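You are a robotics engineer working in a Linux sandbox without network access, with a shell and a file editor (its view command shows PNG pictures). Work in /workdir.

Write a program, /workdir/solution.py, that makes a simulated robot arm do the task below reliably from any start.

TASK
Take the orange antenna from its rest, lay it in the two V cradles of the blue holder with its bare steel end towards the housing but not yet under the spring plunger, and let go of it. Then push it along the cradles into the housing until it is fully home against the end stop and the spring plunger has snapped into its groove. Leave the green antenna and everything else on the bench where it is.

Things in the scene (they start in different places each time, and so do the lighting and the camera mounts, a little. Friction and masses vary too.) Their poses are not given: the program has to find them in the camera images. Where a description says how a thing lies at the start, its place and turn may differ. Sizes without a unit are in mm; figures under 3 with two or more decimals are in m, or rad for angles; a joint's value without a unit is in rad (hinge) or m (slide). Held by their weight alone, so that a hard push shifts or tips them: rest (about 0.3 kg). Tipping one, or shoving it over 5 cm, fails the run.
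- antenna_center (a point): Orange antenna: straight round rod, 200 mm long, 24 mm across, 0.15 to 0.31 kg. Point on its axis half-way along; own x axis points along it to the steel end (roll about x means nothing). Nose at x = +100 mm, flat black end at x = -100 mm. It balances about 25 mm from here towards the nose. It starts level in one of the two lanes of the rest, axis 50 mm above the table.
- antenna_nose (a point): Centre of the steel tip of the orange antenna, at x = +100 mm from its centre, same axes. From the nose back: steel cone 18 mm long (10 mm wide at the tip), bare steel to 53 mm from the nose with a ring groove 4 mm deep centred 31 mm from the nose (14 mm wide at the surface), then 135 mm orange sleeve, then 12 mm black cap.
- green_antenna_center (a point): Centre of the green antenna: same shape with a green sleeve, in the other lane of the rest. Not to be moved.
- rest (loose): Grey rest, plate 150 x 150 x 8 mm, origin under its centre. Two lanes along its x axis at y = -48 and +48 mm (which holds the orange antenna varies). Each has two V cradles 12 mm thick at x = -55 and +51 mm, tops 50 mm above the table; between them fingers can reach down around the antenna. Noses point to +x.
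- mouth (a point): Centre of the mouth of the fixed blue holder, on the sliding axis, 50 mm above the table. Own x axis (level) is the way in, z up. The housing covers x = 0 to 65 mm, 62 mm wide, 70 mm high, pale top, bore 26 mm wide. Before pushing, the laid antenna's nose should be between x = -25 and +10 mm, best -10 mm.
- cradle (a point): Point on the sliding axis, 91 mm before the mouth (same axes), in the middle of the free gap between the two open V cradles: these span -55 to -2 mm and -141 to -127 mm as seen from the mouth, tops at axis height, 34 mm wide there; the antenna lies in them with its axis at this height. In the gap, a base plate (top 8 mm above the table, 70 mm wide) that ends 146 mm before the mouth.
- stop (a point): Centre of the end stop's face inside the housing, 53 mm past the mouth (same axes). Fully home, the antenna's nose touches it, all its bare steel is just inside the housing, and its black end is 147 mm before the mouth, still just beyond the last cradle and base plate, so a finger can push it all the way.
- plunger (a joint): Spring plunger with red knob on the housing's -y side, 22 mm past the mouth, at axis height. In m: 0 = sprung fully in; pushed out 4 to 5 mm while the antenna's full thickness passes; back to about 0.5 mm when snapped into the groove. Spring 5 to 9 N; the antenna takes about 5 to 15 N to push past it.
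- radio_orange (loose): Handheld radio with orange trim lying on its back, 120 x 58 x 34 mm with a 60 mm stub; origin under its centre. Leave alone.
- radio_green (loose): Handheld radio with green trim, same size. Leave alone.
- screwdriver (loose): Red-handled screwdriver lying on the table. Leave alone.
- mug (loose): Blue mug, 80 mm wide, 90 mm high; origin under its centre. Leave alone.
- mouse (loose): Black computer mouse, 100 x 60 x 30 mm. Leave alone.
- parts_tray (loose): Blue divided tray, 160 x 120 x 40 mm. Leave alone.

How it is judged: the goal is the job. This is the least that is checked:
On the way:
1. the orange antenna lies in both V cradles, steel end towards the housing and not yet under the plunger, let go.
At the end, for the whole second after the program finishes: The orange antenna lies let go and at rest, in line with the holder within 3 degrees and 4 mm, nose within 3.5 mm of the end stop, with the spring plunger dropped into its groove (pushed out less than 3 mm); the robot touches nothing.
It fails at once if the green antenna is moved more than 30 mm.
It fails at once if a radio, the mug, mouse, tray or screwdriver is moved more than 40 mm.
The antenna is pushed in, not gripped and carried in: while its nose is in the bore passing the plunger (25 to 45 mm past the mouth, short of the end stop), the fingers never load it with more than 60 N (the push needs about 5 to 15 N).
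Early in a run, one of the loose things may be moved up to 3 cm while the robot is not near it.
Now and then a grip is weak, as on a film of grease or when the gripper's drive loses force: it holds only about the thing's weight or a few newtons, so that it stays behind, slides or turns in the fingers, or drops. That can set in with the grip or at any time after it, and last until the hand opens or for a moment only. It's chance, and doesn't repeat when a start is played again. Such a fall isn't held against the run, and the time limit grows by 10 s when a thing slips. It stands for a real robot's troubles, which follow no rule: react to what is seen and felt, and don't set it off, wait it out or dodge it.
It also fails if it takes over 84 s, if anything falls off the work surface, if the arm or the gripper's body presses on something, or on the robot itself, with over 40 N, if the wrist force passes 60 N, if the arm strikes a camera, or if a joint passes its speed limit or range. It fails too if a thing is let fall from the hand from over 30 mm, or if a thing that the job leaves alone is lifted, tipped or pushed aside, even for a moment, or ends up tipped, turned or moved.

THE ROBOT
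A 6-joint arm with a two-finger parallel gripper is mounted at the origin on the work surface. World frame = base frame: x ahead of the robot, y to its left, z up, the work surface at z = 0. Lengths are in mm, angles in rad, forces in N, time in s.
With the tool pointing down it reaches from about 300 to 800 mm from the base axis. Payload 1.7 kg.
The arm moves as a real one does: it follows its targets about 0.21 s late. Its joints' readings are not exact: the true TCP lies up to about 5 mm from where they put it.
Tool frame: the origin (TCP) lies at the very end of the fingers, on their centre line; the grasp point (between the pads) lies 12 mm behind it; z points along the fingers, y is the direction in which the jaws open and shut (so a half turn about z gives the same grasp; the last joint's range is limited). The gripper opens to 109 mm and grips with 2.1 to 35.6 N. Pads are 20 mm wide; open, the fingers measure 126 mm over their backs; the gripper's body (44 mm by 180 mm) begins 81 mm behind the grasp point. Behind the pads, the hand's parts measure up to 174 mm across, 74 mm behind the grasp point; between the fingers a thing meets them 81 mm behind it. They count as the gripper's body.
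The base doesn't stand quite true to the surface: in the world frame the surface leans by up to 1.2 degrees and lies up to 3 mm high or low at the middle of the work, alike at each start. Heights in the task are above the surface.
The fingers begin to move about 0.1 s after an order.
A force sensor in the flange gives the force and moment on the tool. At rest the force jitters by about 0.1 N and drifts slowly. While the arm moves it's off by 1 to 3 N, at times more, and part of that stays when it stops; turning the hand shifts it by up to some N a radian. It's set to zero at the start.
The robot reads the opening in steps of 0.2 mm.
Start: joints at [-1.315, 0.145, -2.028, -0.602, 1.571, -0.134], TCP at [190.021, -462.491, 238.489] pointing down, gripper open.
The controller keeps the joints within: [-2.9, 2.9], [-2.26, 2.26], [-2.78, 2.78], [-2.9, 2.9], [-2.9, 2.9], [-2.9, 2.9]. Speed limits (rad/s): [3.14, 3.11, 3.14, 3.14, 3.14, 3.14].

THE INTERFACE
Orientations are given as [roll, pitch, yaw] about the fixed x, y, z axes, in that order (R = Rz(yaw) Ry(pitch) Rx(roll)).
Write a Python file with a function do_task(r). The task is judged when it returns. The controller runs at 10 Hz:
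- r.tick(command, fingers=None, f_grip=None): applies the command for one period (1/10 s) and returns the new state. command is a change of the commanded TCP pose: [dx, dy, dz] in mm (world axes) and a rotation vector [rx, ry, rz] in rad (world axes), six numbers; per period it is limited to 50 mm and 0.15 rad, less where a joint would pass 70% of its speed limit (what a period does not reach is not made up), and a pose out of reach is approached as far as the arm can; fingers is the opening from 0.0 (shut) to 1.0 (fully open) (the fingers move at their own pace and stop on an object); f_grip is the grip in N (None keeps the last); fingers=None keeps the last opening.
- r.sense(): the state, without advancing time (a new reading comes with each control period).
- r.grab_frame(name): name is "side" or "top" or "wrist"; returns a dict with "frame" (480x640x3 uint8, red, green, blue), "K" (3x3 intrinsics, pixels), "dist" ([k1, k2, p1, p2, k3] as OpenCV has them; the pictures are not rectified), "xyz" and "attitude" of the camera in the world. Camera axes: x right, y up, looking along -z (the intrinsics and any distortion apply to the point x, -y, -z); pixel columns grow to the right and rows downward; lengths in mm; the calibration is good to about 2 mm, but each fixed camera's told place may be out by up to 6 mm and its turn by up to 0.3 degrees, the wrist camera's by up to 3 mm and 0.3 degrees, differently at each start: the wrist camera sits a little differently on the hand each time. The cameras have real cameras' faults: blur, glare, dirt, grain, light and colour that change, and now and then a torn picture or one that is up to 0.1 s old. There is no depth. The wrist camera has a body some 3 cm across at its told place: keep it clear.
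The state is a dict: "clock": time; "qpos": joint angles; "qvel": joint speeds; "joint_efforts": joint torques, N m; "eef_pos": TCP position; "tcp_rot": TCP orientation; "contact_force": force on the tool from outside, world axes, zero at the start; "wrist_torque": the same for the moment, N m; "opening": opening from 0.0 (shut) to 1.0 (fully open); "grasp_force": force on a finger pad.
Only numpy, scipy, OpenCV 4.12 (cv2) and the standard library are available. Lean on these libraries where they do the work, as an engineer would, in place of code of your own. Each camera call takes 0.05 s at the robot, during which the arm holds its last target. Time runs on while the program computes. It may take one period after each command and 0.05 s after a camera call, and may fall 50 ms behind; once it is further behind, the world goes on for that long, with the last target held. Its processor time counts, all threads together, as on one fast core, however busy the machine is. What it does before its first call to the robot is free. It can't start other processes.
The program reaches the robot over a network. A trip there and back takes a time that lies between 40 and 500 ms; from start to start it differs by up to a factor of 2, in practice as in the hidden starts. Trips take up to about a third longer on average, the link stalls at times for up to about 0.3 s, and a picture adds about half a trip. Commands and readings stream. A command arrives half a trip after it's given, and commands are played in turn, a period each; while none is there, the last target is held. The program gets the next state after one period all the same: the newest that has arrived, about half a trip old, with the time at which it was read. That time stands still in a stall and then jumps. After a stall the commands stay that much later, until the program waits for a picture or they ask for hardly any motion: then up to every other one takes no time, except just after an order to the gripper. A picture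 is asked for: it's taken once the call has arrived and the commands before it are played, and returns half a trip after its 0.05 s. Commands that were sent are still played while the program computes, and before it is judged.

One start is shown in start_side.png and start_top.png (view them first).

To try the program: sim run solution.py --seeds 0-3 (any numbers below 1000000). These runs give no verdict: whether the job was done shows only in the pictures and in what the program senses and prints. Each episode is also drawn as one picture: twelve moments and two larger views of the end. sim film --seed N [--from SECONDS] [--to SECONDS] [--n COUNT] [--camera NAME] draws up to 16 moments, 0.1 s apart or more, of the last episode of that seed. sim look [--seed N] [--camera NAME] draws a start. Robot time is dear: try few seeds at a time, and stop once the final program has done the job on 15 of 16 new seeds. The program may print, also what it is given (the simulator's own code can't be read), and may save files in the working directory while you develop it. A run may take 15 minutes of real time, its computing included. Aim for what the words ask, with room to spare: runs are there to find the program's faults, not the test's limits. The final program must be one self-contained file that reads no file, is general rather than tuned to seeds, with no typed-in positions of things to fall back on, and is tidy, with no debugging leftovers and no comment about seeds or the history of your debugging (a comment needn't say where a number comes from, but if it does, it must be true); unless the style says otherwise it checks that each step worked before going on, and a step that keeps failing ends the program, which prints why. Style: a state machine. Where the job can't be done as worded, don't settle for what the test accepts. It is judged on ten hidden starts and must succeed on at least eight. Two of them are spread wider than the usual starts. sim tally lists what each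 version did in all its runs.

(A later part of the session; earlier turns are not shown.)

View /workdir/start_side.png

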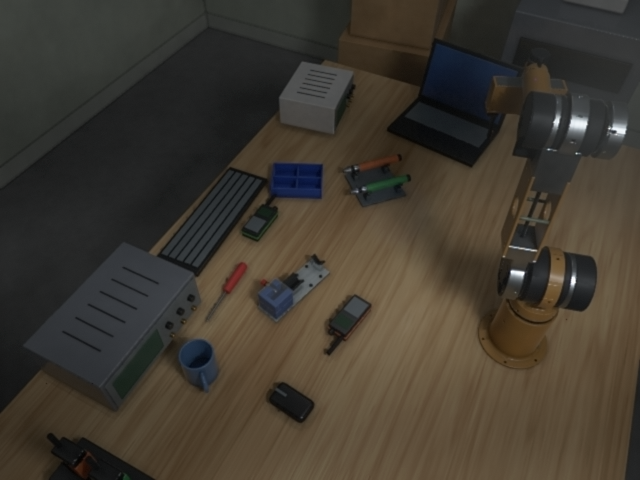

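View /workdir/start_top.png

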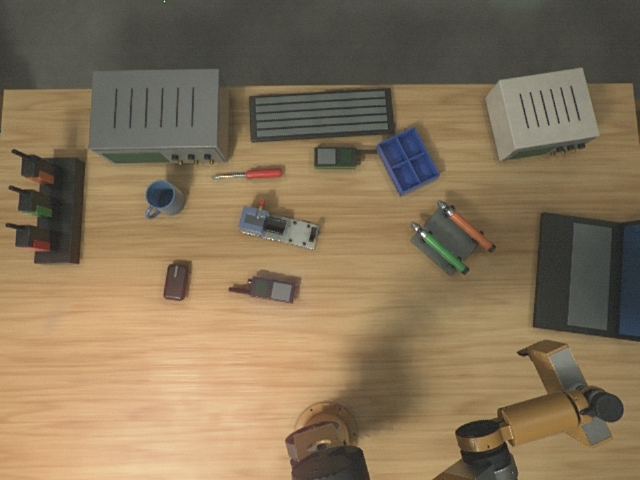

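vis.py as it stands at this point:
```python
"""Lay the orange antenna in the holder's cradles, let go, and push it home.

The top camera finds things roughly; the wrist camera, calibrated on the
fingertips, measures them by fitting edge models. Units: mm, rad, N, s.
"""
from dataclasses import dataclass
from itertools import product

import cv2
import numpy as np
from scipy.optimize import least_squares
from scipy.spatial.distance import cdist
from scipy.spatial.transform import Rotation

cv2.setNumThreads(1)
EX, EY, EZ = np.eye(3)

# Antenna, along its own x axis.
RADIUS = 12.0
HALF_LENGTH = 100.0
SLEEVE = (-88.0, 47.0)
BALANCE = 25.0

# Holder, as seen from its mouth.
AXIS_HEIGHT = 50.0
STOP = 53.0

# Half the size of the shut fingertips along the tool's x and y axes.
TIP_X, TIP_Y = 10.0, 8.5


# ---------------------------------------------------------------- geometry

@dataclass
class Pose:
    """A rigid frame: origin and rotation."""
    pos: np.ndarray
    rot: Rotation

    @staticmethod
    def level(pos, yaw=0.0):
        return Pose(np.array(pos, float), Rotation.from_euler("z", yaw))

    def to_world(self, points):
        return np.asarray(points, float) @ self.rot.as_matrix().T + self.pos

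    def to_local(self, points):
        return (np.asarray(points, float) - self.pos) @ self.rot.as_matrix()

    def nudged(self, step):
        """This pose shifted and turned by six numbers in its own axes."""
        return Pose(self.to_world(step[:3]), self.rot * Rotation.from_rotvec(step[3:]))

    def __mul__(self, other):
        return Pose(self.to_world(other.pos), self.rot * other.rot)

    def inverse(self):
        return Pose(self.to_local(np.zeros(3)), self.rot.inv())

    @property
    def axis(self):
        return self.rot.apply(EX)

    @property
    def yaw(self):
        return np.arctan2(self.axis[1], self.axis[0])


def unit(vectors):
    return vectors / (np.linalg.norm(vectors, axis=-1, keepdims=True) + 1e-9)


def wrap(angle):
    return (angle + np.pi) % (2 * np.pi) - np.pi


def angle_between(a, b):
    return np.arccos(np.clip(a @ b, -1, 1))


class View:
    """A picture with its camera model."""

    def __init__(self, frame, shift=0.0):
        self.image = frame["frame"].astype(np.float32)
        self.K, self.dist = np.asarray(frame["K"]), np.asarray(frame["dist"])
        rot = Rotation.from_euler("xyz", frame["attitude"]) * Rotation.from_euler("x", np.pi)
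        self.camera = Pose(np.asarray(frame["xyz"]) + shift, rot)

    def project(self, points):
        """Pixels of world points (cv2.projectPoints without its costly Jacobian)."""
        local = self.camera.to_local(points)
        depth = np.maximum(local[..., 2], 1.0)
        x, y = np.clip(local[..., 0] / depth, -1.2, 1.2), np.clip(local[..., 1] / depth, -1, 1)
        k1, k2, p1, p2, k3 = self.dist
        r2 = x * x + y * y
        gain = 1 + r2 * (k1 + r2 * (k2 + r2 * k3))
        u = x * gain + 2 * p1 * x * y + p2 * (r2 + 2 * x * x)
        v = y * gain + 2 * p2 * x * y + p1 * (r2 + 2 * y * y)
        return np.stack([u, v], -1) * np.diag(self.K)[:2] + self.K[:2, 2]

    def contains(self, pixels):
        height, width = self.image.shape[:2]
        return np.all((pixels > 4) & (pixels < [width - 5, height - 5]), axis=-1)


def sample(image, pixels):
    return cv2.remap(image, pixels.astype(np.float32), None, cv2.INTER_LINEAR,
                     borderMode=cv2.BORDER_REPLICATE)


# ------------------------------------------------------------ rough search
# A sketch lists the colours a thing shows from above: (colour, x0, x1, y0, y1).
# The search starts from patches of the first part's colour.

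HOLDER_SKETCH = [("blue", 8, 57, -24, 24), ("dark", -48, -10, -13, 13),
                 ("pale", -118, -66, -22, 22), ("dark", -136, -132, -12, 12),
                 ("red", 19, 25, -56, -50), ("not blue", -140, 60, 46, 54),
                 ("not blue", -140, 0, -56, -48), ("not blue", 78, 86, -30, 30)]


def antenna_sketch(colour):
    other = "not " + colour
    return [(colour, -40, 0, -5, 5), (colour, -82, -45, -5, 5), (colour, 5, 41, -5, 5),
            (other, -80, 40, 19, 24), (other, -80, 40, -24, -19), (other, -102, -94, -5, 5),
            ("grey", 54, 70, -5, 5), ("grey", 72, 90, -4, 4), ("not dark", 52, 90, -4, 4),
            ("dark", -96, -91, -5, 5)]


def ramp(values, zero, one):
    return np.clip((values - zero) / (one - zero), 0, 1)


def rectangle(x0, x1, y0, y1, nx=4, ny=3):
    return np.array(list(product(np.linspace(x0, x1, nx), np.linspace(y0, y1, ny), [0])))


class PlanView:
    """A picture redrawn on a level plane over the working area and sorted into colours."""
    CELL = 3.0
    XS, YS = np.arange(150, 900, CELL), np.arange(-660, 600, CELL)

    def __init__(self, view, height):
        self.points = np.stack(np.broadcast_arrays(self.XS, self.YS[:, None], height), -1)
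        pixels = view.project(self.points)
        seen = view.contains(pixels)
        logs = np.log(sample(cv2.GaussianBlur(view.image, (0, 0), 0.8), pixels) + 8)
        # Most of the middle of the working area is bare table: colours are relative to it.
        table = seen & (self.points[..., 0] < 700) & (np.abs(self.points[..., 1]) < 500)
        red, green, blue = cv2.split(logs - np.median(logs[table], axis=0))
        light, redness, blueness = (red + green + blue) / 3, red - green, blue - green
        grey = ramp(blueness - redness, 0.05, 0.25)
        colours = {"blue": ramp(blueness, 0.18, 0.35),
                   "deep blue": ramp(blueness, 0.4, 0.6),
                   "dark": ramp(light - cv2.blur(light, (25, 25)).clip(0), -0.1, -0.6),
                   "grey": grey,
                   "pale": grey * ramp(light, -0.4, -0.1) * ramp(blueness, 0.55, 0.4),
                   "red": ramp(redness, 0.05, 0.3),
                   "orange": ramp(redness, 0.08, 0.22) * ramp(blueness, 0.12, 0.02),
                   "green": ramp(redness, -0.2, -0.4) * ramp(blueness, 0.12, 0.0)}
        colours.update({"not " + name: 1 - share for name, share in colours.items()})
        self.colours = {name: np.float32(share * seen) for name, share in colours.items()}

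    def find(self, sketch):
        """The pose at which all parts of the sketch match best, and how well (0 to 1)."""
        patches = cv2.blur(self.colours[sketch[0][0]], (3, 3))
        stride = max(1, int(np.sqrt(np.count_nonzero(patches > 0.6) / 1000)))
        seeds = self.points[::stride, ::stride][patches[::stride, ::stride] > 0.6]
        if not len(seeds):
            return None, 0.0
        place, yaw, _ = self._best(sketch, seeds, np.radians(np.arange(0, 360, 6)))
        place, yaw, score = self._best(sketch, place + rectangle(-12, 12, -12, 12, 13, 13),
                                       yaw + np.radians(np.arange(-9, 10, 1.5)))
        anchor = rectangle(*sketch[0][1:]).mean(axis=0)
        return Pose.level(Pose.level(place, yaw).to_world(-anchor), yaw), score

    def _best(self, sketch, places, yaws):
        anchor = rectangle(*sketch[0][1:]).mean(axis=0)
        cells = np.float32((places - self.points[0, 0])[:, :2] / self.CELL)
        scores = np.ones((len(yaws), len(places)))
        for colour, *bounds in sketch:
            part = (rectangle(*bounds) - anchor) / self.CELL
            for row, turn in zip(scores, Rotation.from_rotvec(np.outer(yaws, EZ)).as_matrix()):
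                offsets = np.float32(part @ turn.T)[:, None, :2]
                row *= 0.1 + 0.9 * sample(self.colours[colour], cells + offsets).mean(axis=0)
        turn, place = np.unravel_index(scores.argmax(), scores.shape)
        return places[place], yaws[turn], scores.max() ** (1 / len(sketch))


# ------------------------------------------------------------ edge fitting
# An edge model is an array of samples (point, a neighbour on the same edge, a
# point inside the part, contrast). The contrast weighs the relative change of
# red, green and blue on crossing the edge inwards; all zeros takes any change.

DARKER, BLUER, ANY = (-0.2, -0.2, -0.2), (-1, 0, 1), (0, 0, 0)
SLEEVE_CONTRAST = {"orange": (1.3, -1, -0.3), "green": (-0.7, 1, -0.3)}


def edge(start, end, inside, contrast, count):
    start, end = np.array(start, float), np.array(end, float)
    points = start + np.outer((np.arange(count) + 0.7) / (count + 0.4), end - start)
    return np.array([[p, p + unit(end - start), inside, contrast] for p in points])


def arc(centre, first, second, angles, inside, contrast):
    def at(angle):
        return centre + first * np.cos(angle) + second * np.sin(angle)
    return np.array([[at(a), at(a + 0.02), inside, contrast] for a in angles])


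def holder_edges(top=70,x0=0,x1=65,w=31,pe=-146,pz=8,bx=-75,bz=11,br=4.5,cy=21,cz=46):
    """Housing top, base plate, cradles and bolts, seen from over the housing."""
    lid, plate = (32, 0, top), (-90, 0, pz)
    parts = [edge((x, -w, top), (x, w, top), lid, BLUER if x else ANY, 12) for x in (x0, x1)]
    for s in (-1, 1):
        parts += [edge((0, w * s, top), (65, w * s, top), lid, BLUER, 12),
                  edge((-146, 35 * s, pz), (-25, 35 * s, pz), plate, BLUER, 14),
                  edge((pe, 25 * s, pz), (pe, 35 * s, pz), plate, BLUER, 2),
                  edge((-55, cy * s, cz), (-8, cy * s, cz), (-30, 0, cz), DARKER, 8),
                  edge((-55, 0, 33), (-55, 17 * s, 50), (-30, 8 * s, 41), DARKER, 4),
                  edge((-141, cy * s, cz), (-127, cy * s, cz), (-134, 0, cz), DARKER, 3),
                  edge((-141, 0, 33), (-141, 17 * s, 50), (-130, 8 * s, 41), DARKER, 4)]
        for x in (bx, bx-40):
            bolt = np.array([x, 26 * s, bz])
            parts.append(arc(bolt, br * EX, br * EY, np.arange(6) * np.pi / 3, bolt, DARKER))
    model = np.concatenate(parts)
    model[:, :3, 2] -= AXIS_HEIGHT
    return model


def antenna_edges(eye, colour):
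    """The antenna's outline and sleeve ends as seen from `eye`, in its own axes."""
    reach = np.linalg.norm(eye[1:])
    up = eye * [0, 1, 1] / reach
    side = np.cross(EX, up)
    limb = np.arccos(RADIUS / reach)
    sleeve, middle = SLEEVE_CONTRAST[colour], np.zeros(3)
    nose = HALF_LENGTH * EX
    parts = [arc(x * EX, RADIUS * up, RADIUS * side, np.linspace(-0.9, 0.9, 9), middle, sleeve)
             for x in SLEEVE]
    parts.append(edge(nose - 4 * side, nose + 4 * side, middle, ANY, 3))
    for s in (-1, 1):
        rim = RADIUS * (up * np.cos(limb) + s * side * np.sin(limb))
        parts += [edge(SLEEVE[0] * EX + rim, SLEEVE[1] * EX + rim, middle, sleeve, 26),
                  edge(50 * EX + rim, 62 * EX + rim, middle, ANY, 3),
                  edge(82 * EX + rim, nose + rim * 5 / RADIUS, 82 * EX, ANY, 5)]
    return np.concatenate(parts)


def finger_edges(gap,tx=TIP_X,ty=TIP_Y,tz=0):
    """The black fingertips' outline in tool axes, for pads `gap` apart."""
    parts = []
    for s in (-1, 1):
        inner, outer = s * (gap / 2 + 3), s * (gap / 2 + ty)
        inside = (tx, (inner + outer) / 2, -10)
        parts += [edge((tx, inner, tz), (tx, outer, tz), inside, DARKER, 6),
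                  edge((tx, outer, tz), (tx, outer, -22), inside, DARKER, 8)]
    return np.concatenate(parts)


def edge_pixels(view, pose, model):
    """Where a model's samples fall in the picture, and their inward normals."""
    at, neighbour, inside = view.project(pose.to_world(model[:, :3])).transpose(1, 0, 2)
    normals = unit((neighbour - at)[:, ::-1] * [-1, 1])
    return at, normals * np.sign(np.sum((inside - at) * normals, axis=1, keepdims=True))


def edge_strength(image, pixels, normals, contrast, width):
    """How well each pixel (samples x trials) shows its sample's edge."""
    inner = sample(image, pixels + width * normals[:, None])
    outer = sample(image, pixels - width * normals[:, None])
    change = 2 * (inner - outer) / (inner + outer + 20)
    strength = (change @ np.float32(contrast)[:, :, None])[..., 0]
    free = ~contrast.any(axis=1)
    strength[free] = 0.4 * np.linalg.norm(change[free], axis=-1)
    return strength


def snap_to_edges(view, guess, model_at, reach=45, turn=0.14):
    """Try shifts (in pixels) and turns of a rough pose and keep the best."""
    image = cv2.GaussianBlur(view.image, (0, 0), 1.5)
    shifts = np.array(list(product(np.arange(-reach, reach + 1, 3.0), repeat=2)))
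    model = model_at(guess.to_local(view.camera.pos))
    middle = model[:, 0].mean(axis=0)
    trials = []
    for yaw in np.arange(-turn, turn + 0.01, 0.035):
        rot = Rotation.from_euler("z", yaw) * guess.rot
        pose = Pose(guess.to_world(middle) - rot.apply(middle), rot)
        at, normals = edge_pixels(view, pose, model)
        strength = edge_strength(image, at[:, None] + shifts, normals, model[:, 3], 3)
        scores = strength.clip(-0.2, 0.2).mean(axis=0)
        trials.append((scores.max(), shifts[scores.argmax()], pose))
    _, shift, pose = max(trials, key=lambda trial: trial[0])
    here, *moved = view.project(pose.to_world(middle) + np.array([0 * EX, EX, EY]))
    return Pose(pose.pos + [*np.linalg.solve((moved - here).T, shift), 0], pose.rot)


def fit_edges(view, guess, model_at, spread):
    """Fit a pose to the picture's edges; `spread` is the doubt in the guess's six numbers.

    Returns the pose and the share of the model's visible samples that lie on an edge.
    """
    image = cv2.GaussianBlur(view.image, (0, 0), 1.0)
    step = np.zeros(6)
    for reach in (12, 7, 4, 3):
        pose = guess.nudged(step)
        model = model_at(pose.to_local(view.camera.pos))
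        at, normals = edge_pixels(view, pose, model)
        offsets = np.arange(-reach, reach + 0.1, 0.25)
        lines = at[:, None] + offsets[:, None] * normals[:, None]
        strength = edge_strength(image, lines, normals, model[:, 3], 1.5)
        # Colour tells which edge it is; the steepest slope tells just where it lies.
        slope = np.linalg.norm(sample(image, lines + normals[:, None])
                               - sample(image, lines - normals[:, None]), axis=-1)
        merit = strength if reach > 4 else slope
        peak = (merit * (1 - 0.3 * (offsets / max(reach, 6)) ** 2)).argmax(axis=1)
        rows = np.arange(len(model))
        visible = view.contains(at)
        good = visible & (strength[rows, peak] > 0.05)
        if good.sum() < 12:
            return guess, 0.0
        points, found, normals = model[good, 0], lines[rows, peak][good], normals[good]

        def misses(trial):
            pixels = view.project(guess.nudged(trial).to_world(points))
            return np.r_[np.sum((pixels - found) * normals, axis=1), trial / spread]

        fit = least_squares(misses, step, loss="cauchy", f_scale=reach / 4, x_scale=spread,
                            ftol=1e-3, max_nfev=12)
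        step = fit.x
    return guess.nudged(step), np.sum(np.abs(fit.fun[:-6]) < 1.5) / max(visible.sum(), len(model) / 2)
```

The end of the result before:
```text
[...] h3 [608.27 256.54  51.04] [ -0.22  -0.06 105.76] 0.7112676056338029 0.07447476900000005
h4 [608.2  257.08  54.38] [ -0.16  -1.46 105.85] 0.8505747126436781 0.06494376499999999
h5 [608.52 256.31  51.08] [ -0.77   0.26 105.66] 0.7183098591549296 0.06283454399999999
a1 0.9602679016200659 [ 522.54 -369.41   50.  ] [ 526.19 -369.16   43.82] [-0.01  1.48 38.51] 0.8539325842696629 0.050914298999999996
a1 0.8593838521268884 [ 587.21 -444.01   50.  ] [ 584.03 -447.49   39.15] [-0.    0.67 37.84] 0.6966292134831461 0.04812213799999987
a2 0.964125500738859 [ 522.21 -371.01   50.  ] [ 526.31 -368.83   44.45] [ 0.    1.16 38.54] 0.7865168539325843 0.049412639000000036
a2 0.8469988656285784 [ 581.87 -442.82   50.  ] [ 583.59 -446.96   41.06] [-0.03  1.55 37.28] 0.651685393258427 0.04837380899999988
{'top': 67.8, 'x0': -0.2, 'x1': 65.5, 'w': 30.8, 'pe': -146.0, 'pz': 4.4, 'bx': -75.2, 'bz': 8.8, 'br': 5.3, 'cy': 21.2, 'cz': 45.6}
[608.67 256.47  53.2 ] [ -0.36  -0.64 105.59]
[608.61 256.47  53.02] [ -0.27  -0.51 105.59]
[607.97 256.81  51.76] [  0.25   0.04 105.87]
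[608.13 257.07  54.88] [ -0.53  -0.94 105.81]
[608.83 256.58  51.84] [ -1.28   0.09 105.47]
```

```bash
cd /workdir; cat >> t3.py <<'E'
print('---')
for t in('a1','a2'):
    v=View(F[t],tool(t).rot.apply(sh));m=lambda e:antenna_edges(e,'orange');P,q=fit_edges(v,Pose.level([526,-369,45],.672),m,np.r_[10,10,10,.001,.002,.1]);M=m(P.to_local(v.camera.pos));f,n=meas(v,P,M);r=((f-v.project(P.to_world(M[:,0])))*n).sum(1)
    print(P.pos,q)
    for a in np.split(r,np.cumsum([9,9,3,26,3,5,26,3])):print(a.round(1))
E
python3 t3.py | sed -n '/---/,$p'
```

```text
---
[ 525.83 -369.39   44.88] 0.8426966292134831
[-0.1  0.2 -0.4  0.1  0.2  0.   0.2  0.   0. ]
[ 0.4 -2.1 -1.2 -2.2 -2.2 -2.1  1.2  0.7  0.2]
[-0.2 -0.1 -0.9]
[ 0.9  1.   1.2  1.5 -0.2  0.   0.2 -0.5 -0.2  0.   0.2 -0.5 -0.2  0.   0.1 -0.5 -0.2  0.  -0.6 -0.4 -0.1  0.1 -0.6 -0.4 -0.1  0.2]
[0.7 0.  0.1]
[1.2 1.2 1.4 1.5 0.9]
[ 0.   0.   0.  -0.1 -0.1  0.  -0.2 -0.4 -0.4 -0.5 -0.5  0.4  0.2  0.1  0.1  0.1  0.  -0.1 -0.1 -0.2  0.6 -0.4  0.4  0.4  0.2 -0.7]
[ 0.  -0.1 -0.1]
[ 0.   0.5  0.4  0.1 -0.1]
[ 526.03 -369.03   45.46] 0.7640449438202247
[ 0.2  0.1 -0.2 -0.1  0.1 -0.1  0.4  0.2  0.2]
[ 1.  -2.4 -1.7 -1.9 -1.9 -2.5  0.9  1.5  0.9]
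[ 0.  -0.4 -0.1]
[ 1.   1.2  0.6  0.7  1.1 -1.9 -0.2  0.   0.2 -0.4  0.   0.2 -0.4 -0.1  0.1 -0.5 -0.1  0.1 -0.5 -0.1  0.2 -0.4  0.   0.2 -0.2  0. ]
[0.6 0.  0.2]
[2.4 2.  2.6 2.1 1.6]
[ 0.1  0.2  0.1  0.1  0.1  0.  -0.9 -0.9  0.   1.  -1.  -1.   0.9 -0.1 -0.1 -0.1 -0.2  0.6 -0.2  0.6  0.5  0.5  0.4  0.4  0.2  0.1]
[ 0.   0.  -1.1]
[ 0.5 -0.1  0.   0.1  0.2]
```

```bash
cd /workdir; python3 - <<'E'
s=open('vis.py').read()
a=s.index('def holder_edges');b=s.index('def edge_pixels')
s=s[:a]+'''def holder_edges(_eye):
    """Housing top, base plate, cradles and bolts, seen from over the housing."""
    lid, plate = (32, 0, 18), (-90, 0, -44)
    parts = [edge((0, -31, 18), (0, 31, 18), lid, ANY, 12),
             edge((65, -31, 18), (65, 31, 18), lid, BLUER, 12)]
    for s in (-1, 1):
        parts += [edge((0, 31 * s, 18), (65, 31 * s, 18), lid, BLUER, 12),
                  edge((-146, 35 * s, -44), (-25, 35 * s, -44), plate, BLUER, 14),
                  edge((-146, 25 * s, -44), (-146, 35 * s, -44), plate, BLUER, 2)]
        for x0, x1, count in ((-55, -8, 8), (-141, -127, 3)):
            inside = (x0 + 10, 8 * s, -9)
            parts += [edge((x0, 21.2 * s, -4.3), (x1, 21.2 * s, -4.3), inside, DARKER, count),
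                      edge((x0, 0, -17), (x0, 17 * s, 0), inside, DARKER, 4)]
        for x in (-75, -115):
            bolt = np.array([x, 26 * s, -40.5])
            parts.append(arc(bolt, 5.2 * EX, 5.2 * EY, np.arange(6) * np.pi / 3, bolt, DARKER))
    return np.concatenate(parts)


def antenna_edges(eye, colour="orange"):
    """The antenna's outline and sleeve ends as seen from `eye`, in its own axes."""
    up = unit(eye * [0, 1, 1])
    side = np.cross(EX, up)
    limb = np.arccos(RADIUS / max(np.linalg.norm(eye[1:]), RADIUS))
    sleeve, middle, nose = SLEEVE_CONTRAST[colour], np.zeros(3), HALF_LENGTH * EX
    parts = [arc(x * EX, RADIUS * up, RADIUS * side, np.linspace(-0.9, 0.9, 10), middle, contrast)
             for x, contrast in ((SLEEVE[0], sleeve), (SLEEVE[1], sleeve), (-HALF_LENGTH, DARKER))]
    parts.append(edge(nose - 4 * side, nose + 4 * side, middle, ANY, 4))
    for s in (-1, 1):
        rim = RADIUS * (up * np.cos(limb) + s * side * np.sin(limb))
        parts += [edge(SLEEVE[0] * EX + rim, SLEEVE[1] * EX + rim, middle, sleeve, 22),
                  edge(50 * EX + rim, 62 * EX + rim, middle, ANY, 3),
                  edge(67 * EX + rim * 2 / 3, 71 * EX + rim * 2 / 3, middle, ANY, 2),
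                  edge(82 * EX + rim * 0.96, nose + rim * 0.4, 82 * EX, ANY, 6)]
    return np.concatenate(parts)


def finger_edges(_eye, gap):
    """The black fingertips' outline in tool axes, for pads `gap` apart."""
    parts = []
    for s in (-1, 1):
        inner, outer = s * (gap / 2 + 3), s * (gap / 2 + TIP_Y)
        inside = (TIP_X, (inner + outer) / 2, -10)
        parts += [edge((TIP_X, inner, 0), (TIP_X, outer, 0), inside, DARKER, 6),
                  edge((TIP_X, outer, 0), (TIP_X, outer, -22), inside, DARKER, 8)]
    return np.concatenate(parts)


'''+s[b:]
s=s.replace('''        slope = np.linalg.norm(sample(image, lines + normals[:, None])
                               - sample(image, lines - normals[:, None]), axis=-1)
        merit = strength if reach > 4 else slope
''','''        slope = sample(image, lines + normals[:, None]) - sample(image, lines - normals[:, None])
        merit = strength if reach > 4 else np.einsum("nkc,nc->nk", slope, slope.sum(axis=1))
''')
s=s.replace('''    return guess.nudged(step), np.sum(np.abs(fit.fun[:-6]) < 1.5) / max(visible.sum(), len(model) / 2)
''','''    matched = np.sum(np.abs(fit.fun[:-6]) < 1.5)
    return guess.nudged(step), matched / max(visible.sum(), len(model) / 2)


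def best_fit(view, guesses, model_at, spread):
    """Fit from each rough pose and keep the best supported result."""
    return max((fit_edges(view, snap_to_edges(view, guess, model_at), model_at, spread)
                for guess in guesses), key=lambda result: result[1])
''')
s=s.replace("from itertools","from enum import Enum, auto\nfrom functools import partial\nfrom itertools").replace("from dataclasses","from collections import Counter\nfrom dataclasses").replace("from scipy.spatial.distance import cdist\n","")
open('vis.py','w').write(s)
E
cat > ctl.py <<'E'


def knob_position(view, holder):
    """How far the middle of the plunger's red knob stands out from the bore's axis."""
    grid = rectangle(17, 27, -38, -72, 11, 69)
    colours = sample(view.image, view.project(holder.to_world(grid)).reshape(11, 69, 2))
    red, green, blue = colours.mean(axis=0).T
    redness = (red + blue - 2 * green) / (red + green + blue + 20)
    weights = ramp((redness - redness.min()) / (np.ptp(redness) + 1e-6), 0.4, 0.6)
    return -np.average(grid[:69, 1], weights=weights + 1e-9)


# --------------------------------------------------------------- clearance
# Obstacles are clouds of points on the upper surfaces of things.

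def antenna_cloud(antenna):
    xs = np.arange(-HALF_LENGTH, HALF_LENGTH + 1, 4)
    radii = np.interp(xs, [82, HALF_LENGTH], [RADIUS, 5])
    return antenna.to_world([(x, radius * np.cos(angle), radius * np.sin(angle))
                             for x, radius in zip(xs, radii) for angle in np.linspace(0, np.pi, 7)])


def rest_cloud(antenna):
    """The two cradles under an antenna that lies in the rest."""
    return antenna.to_world(np.vstack([rectangle(x - 6, x + 6, -21, 21, 3, 9) for x in (-55, 51)]))


def holder_cloud(holder):
    return holder.to_world(np.vstack([rectangle(-55, -2, -21, 21, 12, 9),
                                      rectangle(-141, -127, -21, 21, 4, 9),
                                      rectangle(0, 65, -60, 31, 12, 16) + 20 * EZ]))


def clearance(points, low, high):
    """Distance from the nearest point to a box; negative if one is inside."""
    outside = np.maximum(np.subtract(low, points), np.subtract(points, high))
    distances = np.linalg.norm(outside.clip(0), axis=1) + outside.max(axis=1).clip(max=0)
    return distances.min(initial=np.inf)


# --------------------------------------------------------------------- arm

PERIOD = 0.1
MAX_OPENING = 109.0
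TURN_SPEED = 0.8
DOWN = Rotation.from_euler("x", np.pi)


def hand_at(frame, x, y, z):
    """The tool pointing down at a point of `frame`, with their x axes in line."""
    return frame * Pose(np.array([x, y, z], float), DOWN)


class Arm:
    """Smooth, watched motions on top of the streaming interface."""

    def __init__(self, robot):
        self.robot = robot
        self.state = robot.sense()
        self.target = self.pose
        self.camera_shift = np.zeros(3)

    @property
    def pose(self):
        return Pose(np.array(self.state["eef_pos"]),
                    Rotation.from_euler("xyz", self.state["tcp_rot"]))

    @property
    def force(self):
        return np.array(self.state["contact_force"])

    @property
    def gap(self):
        return self.state["opening"] * MAX_OPENING

    def step(self, goal, **gripper):
        turn = (goal.rot * self.target.rot.inv()).as_rotvec()
        self.state = self.robot.tick(np.r_[goal.pos - self.target.pos, turn], **gripper)
        self.target = goal

    @staticmethod
    def twist(pose):
        """The hand's turn from straight outwards, which the last joint has to make."""
        return wrap(pose.yaw - np.arctan2(pose.pos[1], pose.pos[0]))

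    def move(self, goal, speed=220.0, until=None, ease=True):
        """Go straight to `goal` at a mean speed. False if `until` stopped the move."""
        start = self.target
        ends = []
        for pose in (start, goal):
            roll, pitch, _ = (pose.rot * DOWN).as_euler("xyz")
            yaw = np.arctan2(pose.pos[1], pose.pos[0]) + self.twist(pose)
            ends.append(np.r_[pose.pos, roll, pitch, yaw])
        change = ends[1] - ends[0]
        length = np.linalg.norm(change[:3])
        time = max(length / speed, np.linalg.norm(change[3:]) / TURN_SPEED, np.sqrt(length / 150))
        shares = np.linspace(0, 1, int(time / PERIOD) + 2)[1:]
        for share in (1 - np.cos(np.pi * shares)) / 2 if ease else shares:
            at = ends[0] + share * change
            self.step(Pose(at[:3], Rotation.from_euler("xyz", at[3:]) * DOWN))
            if until and until():
                return False
        return True

    def settle(self, until=None, within=1.3, timeout=2.5):
        """Wait for the arm to reach its target. False if `until` stopped the wait."""
        for _ in range(int(timeout / PERIOD)):
            self.step(self.target)
            if until and until():
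                return False
            if (np.linalg.norm(self.pose.pos - self.target.pos) < within
                    and np.abs(self.state["qvel"]).max() < 0.03):
                break
        return True

    def reach(self, goal, speed=220.0, until=None):
        return self.move(goal, speed, until) and self.settle(until)

    def feels(self, limit, direction=None):
        """A test for the force having changed by `limit` since now."""
        zero = self.force
        if direction is None:
            return lambda: np.linalg.norm(self.force - zero) > limit
        return lambda: (self.force - zero) @ direction > limit

    def rise(self, height):
        here = self.target
        self.move(Pose(here.pos + EZ * max(height - here.pos[2], 0), here.rot), 120)

    def set_fingers(self, gap, grip=None):
        self.step(self.target, fingers=gap / MAX_OPENING, f_grip=grip)

    def wait_for(self, condition, timeout=2.5):
        for _ in range(int(timeout / PERIOD)):
            if condition():
                return True
            self.step(self.target)
        return condition()

    def look(self, camera="wrist"):
        frame = self.robot.grab_frame(camera)
        self.state = self.robot.sense()
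        return View(frame, self.pose.rot.apply(self.camera_shift) if camera == "wrist" else 0.0)

    def calibrate_camera(self):
        """Correct the wrist camera's told place by where it sees the fingertips."""
        view = self.look()
        seen, support = fit_edges(view, self.pose, partial(finger_edges, gap=self.gap),
                                  np.array([3, 3, 3, 0.002, 0.002, 0.002]))
        shift = self.camera_shift - self.pose.to_local(seen.pos)
        if support < 0.7 or np.linalg.norm(shift) > 8:
            return False
        self.camera_shift = shift
        return True


# ----------------------------------------------------------- state machine

GOOD_MATCH, FAIR_MATCH = 0.85, 0.72
MIN_SUPPORT = 0.55
HOLDER_SPREAD = np.array([10, 10, 10, 0.008, 0.008, 0.1])
ANTENNA_SPREAD = np.array([10, 10, 10, 0.001, 0.1, 0.1])

FIRM_GRIP, SOFT_GRIP = 32.0, 12.0
CARRY_LIFT = 52.0
MAX_TILT = 0.45
ROOM = 6.0
BUMP_FORCE, SEAT_FORCE, HOME_FORCE, JAM_FORCE = 12.0, 6.0, 22.0, 32.0
MAX_FAILURES = 3


class State(Enum):
    SURVEY = auto()
    MEASURE_HOLDER = auto()
    SEARCH_ANTENNA = auto()
    MEASURE_ANTENNA = auto()
    GRASP = auto()
    CARRY = auto()
    LAY = auto()
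    RELEASE = auto()
    CHECK_LAID = auto()
    PUSH = auto()
    CHECK_HOME = auto()
    DONE = auto()


class StepFailed(Exception):
    """A step's check failed; `recovery` is the state to go on from."""

    def __init__(self, reason, recovery):
        super().__init__(reason)
        self.recovery = recovery


class Job:
    """One method per state; each returns the next state or raises StepFailed."""

    def __init__(self, robot):
        self.arm = Arm(robot)
        self.start = self.arm.pose
        self.failures = Counter()
        self.calibrated = False
        self.holder = None
        self.antenna = None
        self.hold = None            # the antenna's pose in tool axes
        self.knob_in = None         # knob position with the plunger sprung fully in
        self.obstacles = np.empty((0, 3))
        self.rest_mapped = False

    def run(self):
        state = State.SURVEY
        while state is not State.DONE:
            try:
                state = getattr(self, state.name.lower())()
            except StepFailed as failure:
                self.failures[state] += 1
                print(f"{self.arm.state['clock']:.1f} s: {state.name} failed: {failure}")
                if self.failures[state] > MAX_FAILURES:
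                    print(f"Giving up: {state.name} keeps failing.")
                    return
                state = failure.recovery
        print(f"Done after {self.arm.state['clock']:.1f} s: antenna home, plunger in its groove.")

    def survey(self):
        """Find the holder and the antenna roughly with the fixed cameras."""
        if self.failures:
            self.arm.reach(self.start)
        self.calibrated = self.calibrated or self.arm.calibrate_camera()
        sketches = (HOLDER_SKETCH, antenna_sketch("orange"))
        found = [(None, 0.0)] * 2
        for camera in ("top", "side"):
            plan = PlanView(self.arm.look(camera), AXIS_HEIGHT)
            found = [old if old[1] > GOOD_MATCH else max(old, plan.find(sketch), key=lambda f: f[1])
                     for old, sketch in zip(found, sketches)]
            if min(score for _, score in found) > GOOD_MATCH:
                break
        (self.holder, holder_score), (self.antenna, antenna_score) = found
        if antenna_score < FAIR_MATCH:
            # From over the green antenna the wrist camera sees the orange one too.
            self.antenna, antenna_score = plan.find(antenna_sketch("green"))
        if min(holder_score, antenna_score) < 0.6:
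            raise StepFailed("the fixed cameras don't show the holder and the rest", State.SURVEY)
        return State.MEASURE_HOLDER

    def measure_holder(self):
        arm = self.arm
        arm.reach(self.holder_viewpoint(), 280)
        self.calibrated = self.calibrated or arm.calibrate_camera()
        view = arm.look()
        arm.target = Pose(arm.pose.pos, arm.target.rot)
        holder, support = best_fit(view, [self.holder], holder_edges, HOLDER_SPREAD)
        if support < MIN_SUPPORT:
            again = self.failures[State.MEASURE_HOLDER] == 1
            raise StepFailed(f"only {support:.0%} of the holder's edges are seen",
                             State.SURVEY if again else State.MEASURE_HOLDER)
        self.holder = holder
        self.knob_in = knob_position(view, holder)
        self.map_tray(view)
        return State.MEASURE_ANTENNA

    def search_antenna(self):
        """Find a lost antenna: from above where it was last, then with the arm out of the way."""
        arm = self.arm
        arm.set_fingers(50)
        arm.rise(self.holder.pos[2] + 50)
        arm.set_fingers(MAX_OPENING)
        above = hand_at(Pose.level([*self.antenna.pos[:2], 0], arm.target.yaw), 0, 0, 240)
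        for viewpoint, camera in ((above, "wrist"), (above, "top"), (above, "side"),
                                  (self.start, "top"), (self.start, "side")):
            arm.reach(viewpoint, 280)
            antenna, score = PlanView(arm.look(camera), 30).find(antenna_sketch("orange"))
            if score > FAIR_MATCH:
                self.antenna = antenna
                return State.MEASURE_ANTENNA
        raise StepFailed("no camera shows the orange antenna", State.SEARCH_ANTENNA)

    def measure_antenna(self):
        arm = self.arm
        frame = self.reachable(Pose.level([*self.antenna.pos[:2], AXIS_HEIGHT], self.antenna.yaw))
        arm.set_fingers(MAX_OPENING)
        arm.reach(hand_at(frame, 0, self.sidestep(State.MEASURE_ANTENNA), 95), 280)
        view = arm.look()
        antenna, support = self.find_antenna(view)
        if support < MIN_SUPPORT:
            raise StepFailed(f"only {support:.0%} of the antenna's edges are seen",
                             State.SEARCH_ANTENNA)
        self.antenna = antenna
        if not self.rest_mapped:
            self.map_rest(view)
            return State.GRASP
        self.antenna, _ = best_fit(arm.look(), [antenna], antenna_edges, ANTENNA_SPREAD)
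        if np.linalg.norm((self.antenna.pos - antenna.pos)[:2]) > 2:
            raise StepFailed("the antenna is still rolling", State.MEASURE_ANTENNA)
        return State.PUSH if self.is_laid() else State.GRASP

    def grasp(self):
        arm = self.arm
        frame, depth, gap = self.plan_grasp()
        above = hand_at(frame, 0, 0, 28)
        arm.set_fingers(gap)
        arm.reach(above, 150)
        if not arm.reach(hand_at(frame, 0, 0, -depth), 40, arm.feels(BUMP_FORCE)):
            arm.move(above)
            raise StepFailed("the fingers met something on the way down", State.MEASURE_ANTENNA)
        arm.set_fingers(0, FIRM_GRIP)
        arm.wait_for(lambda: arm.gap < 2 * RADIUS + 2)
        arm.wait_for(lambda: arm.state["grasp_force"] > 0.8 * FIRM_GRIP, 0.6)
        if abs(arm.gap - 2 * RADIUS) > 4:
            arm.set_fingers(gap)
            arm.wait_for(lambda: arm.gap > gap - 3)
            arm.move(above)
            raise StepFailed("the fingers didn't close on the antenna", State.MEASURE_ANTENNA)
        self.hold = arm.pose.inverse() * self.antenna
        return State.CARRY

    def carry(self):
        arm = self.arm
        goal = self.laying_pose(-10, CARRY_LIFT)
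        height = max(goal.pos[2], arm.target.pos[2] + 35)
        lifted = Pose(np.r_[arm.target.pos[:2], height], arm.target.rot)
        if not (arm.move(lifted, 70, self.dropped) and arm.reach(goal, 190, self.dropped)):
            self.antenna = arm.pose * self.hold
            raise StepFailed("the antenna slipped out of the fingers", State.SEARCH_ANTENNA)
        return State.LAY

    def lay(self):
        """See how the antenna sits in the hand, then lower it until the cradles carry it."""
        arm = self.arm
        self.measure_hold()
        nose = max((-10, -5, 0, 3, 6), key=lambda x: min(self.room_for_tail(x), self.plan_push(x)[0]))
        # The nose has to pass the housing's face before it can go any further in.
        outside = min(nose, -6)
        arm.move(self.laying_pose(outside, CARRY_LIFT - 10), 80)
        bumped = arm.feels(BUMP_FORCE)

        def upset():
            return bumped() or self.dropped()

        lowered = arm.reach(self.laying_pose(outside, 4), 35, upset)
        if lowered and self.measure_hold() > 3:
            arm.reach(self.laying_pose(-10, CARRY_LIFT), 60)
            raise StepFailed("the antenna moved in the fingers", State.LAY)
        if lowered and nose > outside:
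            lowered = arm.reach(self.laying_pose(nose, 3), 15, upset)
        if not lowered and not self.dropped() and self.failures[State.LAY] < 2:
            arm.reach(Pose(arm.pose.pos + 30 * EZ, arm.target.rot), 80)
            raise StepFailed("the antenna met something above the cradles", State.LAY)
        arm.set_fingers(0, SOFT_GRIP)
        seated = arm.feels(SEAT_FORCE, EZ)
        if lowered and arm.move(self.laying_pose(nose, -4), 6, seated, ease=False):
            arm.settle(seated, timeout=1.0)
        arm.step(Pose(arm.pose.pos, arm.target.rot))
        return State.RELEASE

    def release(self):
        arm = self.arm
        self.antenna = arm.pose * self.hold
        arm.set_fingers(50)
        if not arm.wait_for(lambda: arm.gap > 40):
            raise StepFailed("the fingers don't open", State.RELEASE)
        arm.rise(self.holder.pos[2] + 35)
        arm.set_fingers(MAX_OPENING)
        return State.CHECK_LAID

    def check_laid(self):
        self.arm.reach(hand_at(self.holder, -115, self.sidestep(State.CHECK_LAID), 75))
        antenna, support = best_fit(self.arm.look(), [self.antenna], antenna_edges, ANTENNA_SPREAD)
        if support < MIN_SUPPORT:
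            raise StepFailed("the antenna isn't where it was let go", State.MEASURE_ANTENNA)
        self.antenna = antenna
        if not self.is_laid():
            raise StepFailed("the antenna doesn't lie right in the cradles", State.MEASURE_ANTENNA)
        return State.PUSH

    def push(self):
        """Push the black end with the shut fingertips until the end stop is felt."""
        arm = self.arm
        nose = self.nose()[0]
        _, gap, side, height = self.plan_push(nose)

        def pushing(nose_x, z=height):
            return hand_at(self.holder, nose_x - 2 * HALF_LENGTH - TIP_X, side, z)

        arm.set_fingers(0, SOFT_GRIP)
        arm.reach(pushing(nose - gap, 26), 150)
        if not arm.wait_for(lambda: arm.gap < 3):
            raise StepFailed("the fingers don't shut", State.PUSH)
        if not arm.reach(pushing(nose - gap), 25, arm.feels(SEAT_FORCE, EZ)):
            arm.move(pushing(nose - gap, 35))
            raise StepFailed("the fingers met something behind the antenna", State.MEASURE_ANTENNA)
        jammed = arm.feels(JAM_FORCE)
        stopped = arm.feels(HOME_FORCE, -self.holder.axis)
        if (arm.move(pushing(15), 22, jammed, ease=False)
                and arm.move(pushing(STOP - 4), 12, jammed, ease=False)
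                and arm.move(pushing(STOP + 6), 3, stopped, ease=False)):
            arm.wait_for(stopped, 1.0)
        arm.move(Pose(arm.pose.pos - 5 * self.holder.axis, arm.target.rot), 100, ease=False)
        arm.rise(self.holder.pos[2] + 50)
        arm.set_fingers(MAX_OPENING)
        return State.CHECK_HOME

    def check_home(self):
        self.arm.reach(self.holder_viewpoint())
        view = self.arm.look()
        holder, support = fit_edges(view, self.holder, holder_edges, HOLDER_SPREAD / 10)
        if support > MIN_SUPPORT:
            self.holder = holder
        guesses = [self.holder * Pose.level((STOP - short - HALF_LENGTH) * EX) for short in (0, 35)]
        antenna, support = best_fit(view, guesses, antenna_edges,
                                    np.array([10, 3, 0.5, 0.001, 0.002, 0.03]))
        if support < 0.4:
            raise StepFailed("the antenna isn't seen in the holder", State.CHECK_HOME)
        self.antenna = antenna
        short = STOP - self.nose()[0]
        plunger = knob_position(view, self.holder) - self.knob_in
        print(f"The nose is {short:.1f} mm from the stop, the plunger {plunger:.1f} mm out.")
        if short > 2.2 or plunger > 2.4:
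            raise StepFailed("the antenna hasn't latched", State.PUSH)
        return State.DONE

    # Measuring

    def sidestep(self, state):
        """A new viewpoint for each retry, to get out from behind glare or dirt."""
        return (0, 25, -25, 12)[self.failures[state] % 4]

    def holder_viewpoint(self):
        side = self.sidestep(State.MEASURE_HOLDER) - self.sidestep(State.CHECK_HOME)
        return hand_at(Pose.level(self.holder.pos, self.holder.yaw), -55, side, 105)

    def find_antenna(self, view):
        """Fit the antenna at cradle height, else on the table or propped up at one end."""
        best = (None, 0.0)
        for height, pitches in ((AXIS_HEIGHT, [0]), (RADIUS, [0]), (40, [-0.3, 0.3]), (70, [0])):
            rough, score = PlanView(view, height).find(antenna_sketch("orange"))
            if score < 0.5:
                continue
            reverse = rough * Pose.level(sum(SLEEVE) * EX, np.pi)
            guesses = [pose.nudged(np.r_[0, 0, 0, 0, pitch, 0])
                       for pose in (rough, reverse) for pitch in pitches]
            best = max(best, best_fit(view, guesses, antenna_edges, ANTENNA_SPREAD),
                       key=lambda result: result[1])
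            if best[1] > 0.75:
                break
        return best

    def measure_hold(self):
        """Update the antenna's pose in the hand; returns how far its nose had moved."""
        view = self.arm.look()
        tool = self.arm.pose
        self.antenna = tool * self.hold
        if self.dropped():
            raise StepFailed("the antenna slipped out of the fingers", State.SEARCH_ANTENNA)
        seen, support = fit_edges(view, self.antenna, antenna_edges, ANTENNA_SPREAD)
        if support < 0.65:
            pivot = Pose.level(BALANCE * EX)
            guesses = [(self.antenna * pivot).nudged(np.r_[slide, 0, 0, 0, tilt, 0]) * pivot.inverse()
                       for slide in (0, -25, 25) for tilt in (0, -0.2, 0.2, -0.4, 0.4)]
            seen, support = best_fit(view, guesses, antenna_edges, ANTENNA_SPREAD)
        if support < 0.45:
            raise StepFailed("the antenna isn't made out in the hand", State.LAY)
        self.hold = tool.inverse() * seen
        nose = HALF_LENGTH * EX
        return np.linalg.norm(seen.to_world(nose) - self.antenna.to_world(nose))

    def map_tray(self, view):
        """Note the tray's rim as an obstacle if it stands behind the holder."""
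        plan = PlanView(view, self.holder.to_world([-200, 0, -10])[2])
        points = plan.points[cv2.medianBlur(plan.colours["deep blue"], 5) > 0.5]
        self.obstacles = points[self.holder.to_local(points)[:, 0] < -155]

    def map_rest(self, view):
        """Note the rest's cradles and the green antenna as obstacles."""
        guesses = [self.antenna * Pose.level(lane * EY) for lane in (-96, 96)]
        green, _ = best_fit(view, guesses, partial(antenna_edges, colour="green"),
                            np.array([10, 3, 1, 0.001, 0.005, 0.03]))
        self.obstacles = np.vstack([self.obstacles, antenna_cloud(green), rest_cloud(green),
                                    rest_cloud(self.antenna)])
        self.rest_mapped = True

    def dropped(self):
        return self.arm.gap < 14

    def nose(self):
        return self.holder.to_local(self.antenna.to_world(HALF_LENGTH * EX))

    def is_laid(self):
        _, y, z = self.holder.to_local(self.antenna.pos)
        return (self.nose()[0] > -24 and abs(y) < 3 and abs(z) < 5
                and angle_between(self.antenna.axis, self.holder.axis) < 0.07)

    # Planning. Options are listed best first; the first with ROOM to spare is taken.

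    def reachable(self, frame):
        """The frame, turned half round if the last joint couldn't line the hand up with it."""
        return frame if abs(self.arm.twist(frame)) < 2.4 else frame * Pose.level(0 * EX, np.pi)

    def plan_grasp(self):
        """A frame on the antenna's axis, the fingertips' depth below it, and the opening."""
        height = self.holder.to_local(self.antenna.to_world(BALANCE * EX))[2] + AXIS_HEIGHT
        depth = 14 if height > 32 else 8
        pitch = -np.arcsin(self.antenna.axis[2])
        pitch = np.clip(pitch, -MAX_TILT, MAX_TILT) if abs(pitch) > 0.06 else 0
        rot = Rotation.from_euler("yz", [pitch, self.antenna.yaw])
        obstacles = np.vstack([self.obstacles, holder_cloud(self.holder)])
        options = []
        for shift, gap in product((0, -12, 12, -24), (52, 36)):
            frame = Pose(self.antenna.to_world((BALANCE + shift) * EX), rot)
            points = frame.to_local(obstacles)
            points[:, 1] = np.abs(points[:, 1])
            room = clearance(points, (-TIP_X, RADIUS, -depth), (TIP_X, gap / 2 + TIP_Y + 4, 200))
            options.append((min(room, ROOM / 2), self.reachable(frame), depth, gap))
        return max(options, key=lambda option: option[0])[1:]

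    def laying_pose(self, nose, lift):
        """The tool pose that holds the antenna over the sliding axis with its nose at `nose`."""
        heading = np.arctan2(self.hold.axis[1], self.hold.axis[0])
        tilt = np.clip(-np.arcsin(self.hold.axis[2]), -MAX_TILT, MAX_TILT)
        upright = Pose(self.hold.pos, Rotation.from_euler("yz", [tilt, heading]) * DOWN)
        tool = Pose.level([nose - HALF_LENGTH, 0, lift]) * upright.inverse()
        tool.pos[0] = min(tool.pos[0], -68)     # fingers stay behind the long cradle
        return self.holder * tool

    def room_for_tail(self, nose):
        tail = nose - 2 * HALF_LENGTH
        return clearance(self.holder.to_local(self.obstacles),
                         (tail, -RADIUS, -RADIUS), (-150, RADIUS, 200))

    def plan_push(self, nose):
        """Room around the fingertips, their gap to the black end, and their y and z on it."""
        points = self.holder.to_local(self.obstacles)
        tail = nose - 2 * HALF_LENGTH
        options = []
        for side, gap, z in product((0, -6, 6, -12, 12), (9, 4), (-7, -4)):
            room = clearance(points, (tail - gap - 2 * TIP_X, side - TIP_Y, z),
                             (-150, side + TIP_Y, 200))
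            options.append((min(room, ROOM), gap, side, z))
        return max(options, key=lambda option: option[0])


def do_task(r):
    Job(r).run()
E
cat vis.py ctl.py > solution.py
cat > hooks.py <<'E'

# ---- development recorder
import pickle,time
np.set_printoptions(precision=1,suppress=True,linewidth=200)
def ps(P): return None if P is None else f"{P.pos} {P.rot.as_euler('xyz',degrees=True)}"
class Rec:
    def __init__(s,r): s.r=r;s.log=[];s.frames=[];s.tag=''
    def sense(s): return s.r.sense()
    def tick(s,c,**k):
        k=INJECT(s,k)
        st=s.r.tick(c,**k);s.log.append((s.tag,s.job.arm.target.pos+c[:3],st));return st
    def grab_frame(s,n):
        f=s.r.grab_frame(n);s.frames.append((s.tag,n,f,s.r.sense(),s.job.arm.camera_shift.copy()));return f
def INJECT(s,k): return k
_fe=fit_edges;FITS=[];SUP=[]
def fit_edges(view,guess,model_at,spread):
    P,q=_fe(view,guess,model_at,spread);SUP.append(round(float(q),2));FITS.append((len(REC.frames)-1,q,view.project(P.to_world(model_at(P.to_local(view.camera.pos))[:,0])),P.pos,P.rot.as_quat()));return P,q
_fi=PlanView.find
def _f(self,sk):
    r=_fi(self,sk);SUP.append('m%.2f'%r[1]);return r
PlanView.find=_f
def do_task(r):
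    global REC
    REC=rec=Rec(r);job=rec.job=Job(rec)
    def wrapm(n):
        f=getattr(job,n)
        def g():
            if n!='measure_hold':rec.tag=n
            try: return f()
            finally:
                j=job;x={'survey':lambda:j.arm.camera_shift,'measure_holder':lambda:f'{ps(j.holder)} knob {j.knob_in}','grasp':lambda:f'{ps(j.hold)} {j.arm.gap:.1f}','measure_hold':lambda:ps(j.hold),'measure_antenna':lambda:ps(j.antenna),'search_antenna':lambda:ps(j.antenna),'carry':lambda:'','lay':lambda:'','push':lambda:j.plan_push(j.nose()[0])}.get(n,lambda:ps(j.holder.inverse()*j.antenna))()
                print(f"{j.arm.state['clock']:.1f} {n} {x}",*SUP);SUP.clear()
        setattr(job,n,g)
    for st in State:
        if st is not State.DONE: wrapm(st.name.lower())
    wrapm('measure_hold')
    try: job.run()
    finally:
        n='d/r_%d_%d.pkl'%tuple(job.holder.pos[:2]);print(n)
        pickle.dump((rec.log,rec.frames,FITS,(job.holder.pos,job.holder.rot.as_quat())),open(n,'wb'))
E
cat > show.py <<'E'
import pickle,sys,numpy as np,cv2
from scipy.spatial.transform import Rotation as R
np.set_printoptions(precision=1,suppress=True,linewidth=200)
log,fr,fits,(hp,hq)=pickle.load(open(sys.argv[1],'rb'));H=R.from_quat(hq).inv()
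for tag in sys.argv[2:]:
    L=[l for l in log if l[0]==tag];f0=L[0][2]['contact_force']
    for t,c,s in L:print(t,'%.1f'%s['clock'],H.apply(c-hp),H.apply(s['eef_pos']-hp),'F',H.apply(s['contact_force']-f0),'%.1f %.1f'%(s['opening']*109,s['grasp_force']))
I=[]
for i,(tag,n,f,s,sh) in enumerate(fr):
    im=f['frame'][...,::-1].copy()
    for x in sorted([x for x in fits if x[0]==i],key=lambda x:-x[1])[:1]:
        for p in x[2]:cv2.circle(im,(int(p[0]+.5),int(p[1]+.5)),1,(0,255,255),-1)
    I.append(cv2.putText(im,'%s %.1f'%(tag,s['clock']),(5,20),0,.6,(255,255,255),2))
I=I[-12:]
while len(I)%3:I.append(I[0]*0)
cv2.imwrite('m.png',np.vstack([np.hstack(I[k:k+3]) for k in range(0,len(I),3)]))
E
cat solution.py hooks.py > dev.py; sim run dev.py --seeds 1
```

```text
seed 1: ran (40.08 s, 0.81 s of it while the program computed)
  peaks (forces smoothed over 0.04 s; joint_speed as a share of its limit): {'wrist_N': 21.7, 'joint_speed': 0.25}
  printed:
    0.5 survey [ 1.9  1.9 -0.1] 1.0 m0.97 m0.95
    5.6 measure_holder [608.8 256.9  55.4] [ -0.   -1.  105.5] knob 52.778024354782836 0.96
    8.8 measure_antenna [ 526.4 -369.2   43.9] [-0.   1.  38.4] m0.96 0.88 0.61 0.75 0.07
    12.6 grasp [-25.    0.  -14.5] [-180.    -1.2    0. ] 23.4
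    16.9 carry 
    17.2 measure_hold [-24.8  -0.  -14.6] [-180.     2.2   -0.2] 0.86
    19.3 measure_hold [-24.6   0.  -14. ] [-180.     2.8   -0.2] 0.83
    20.6 lay 
    21.8 release [-110.    -0.1   -0.5] [-0.  -0.3  0. ]
    23.2 check_laid [-110.7    0.1    1. ] [-0.  -0.1  0.2] 0.87
    36.7 push (6.0, 9, 0, -7)
    The nose is -0.4 mm from the stop, the plunger 0.7 mm out.
    38.5 check_home [-46.6  -0.7   1. ] [-0.   0.  -0.8] 0.87 0.54 0.56
    Done after 38.5 s: antenna home, plunger in its groove.
    d/r_608_256.pkl
seed 1 drawn, picture: /workdir/pics/film_3_1.png
1 run
```

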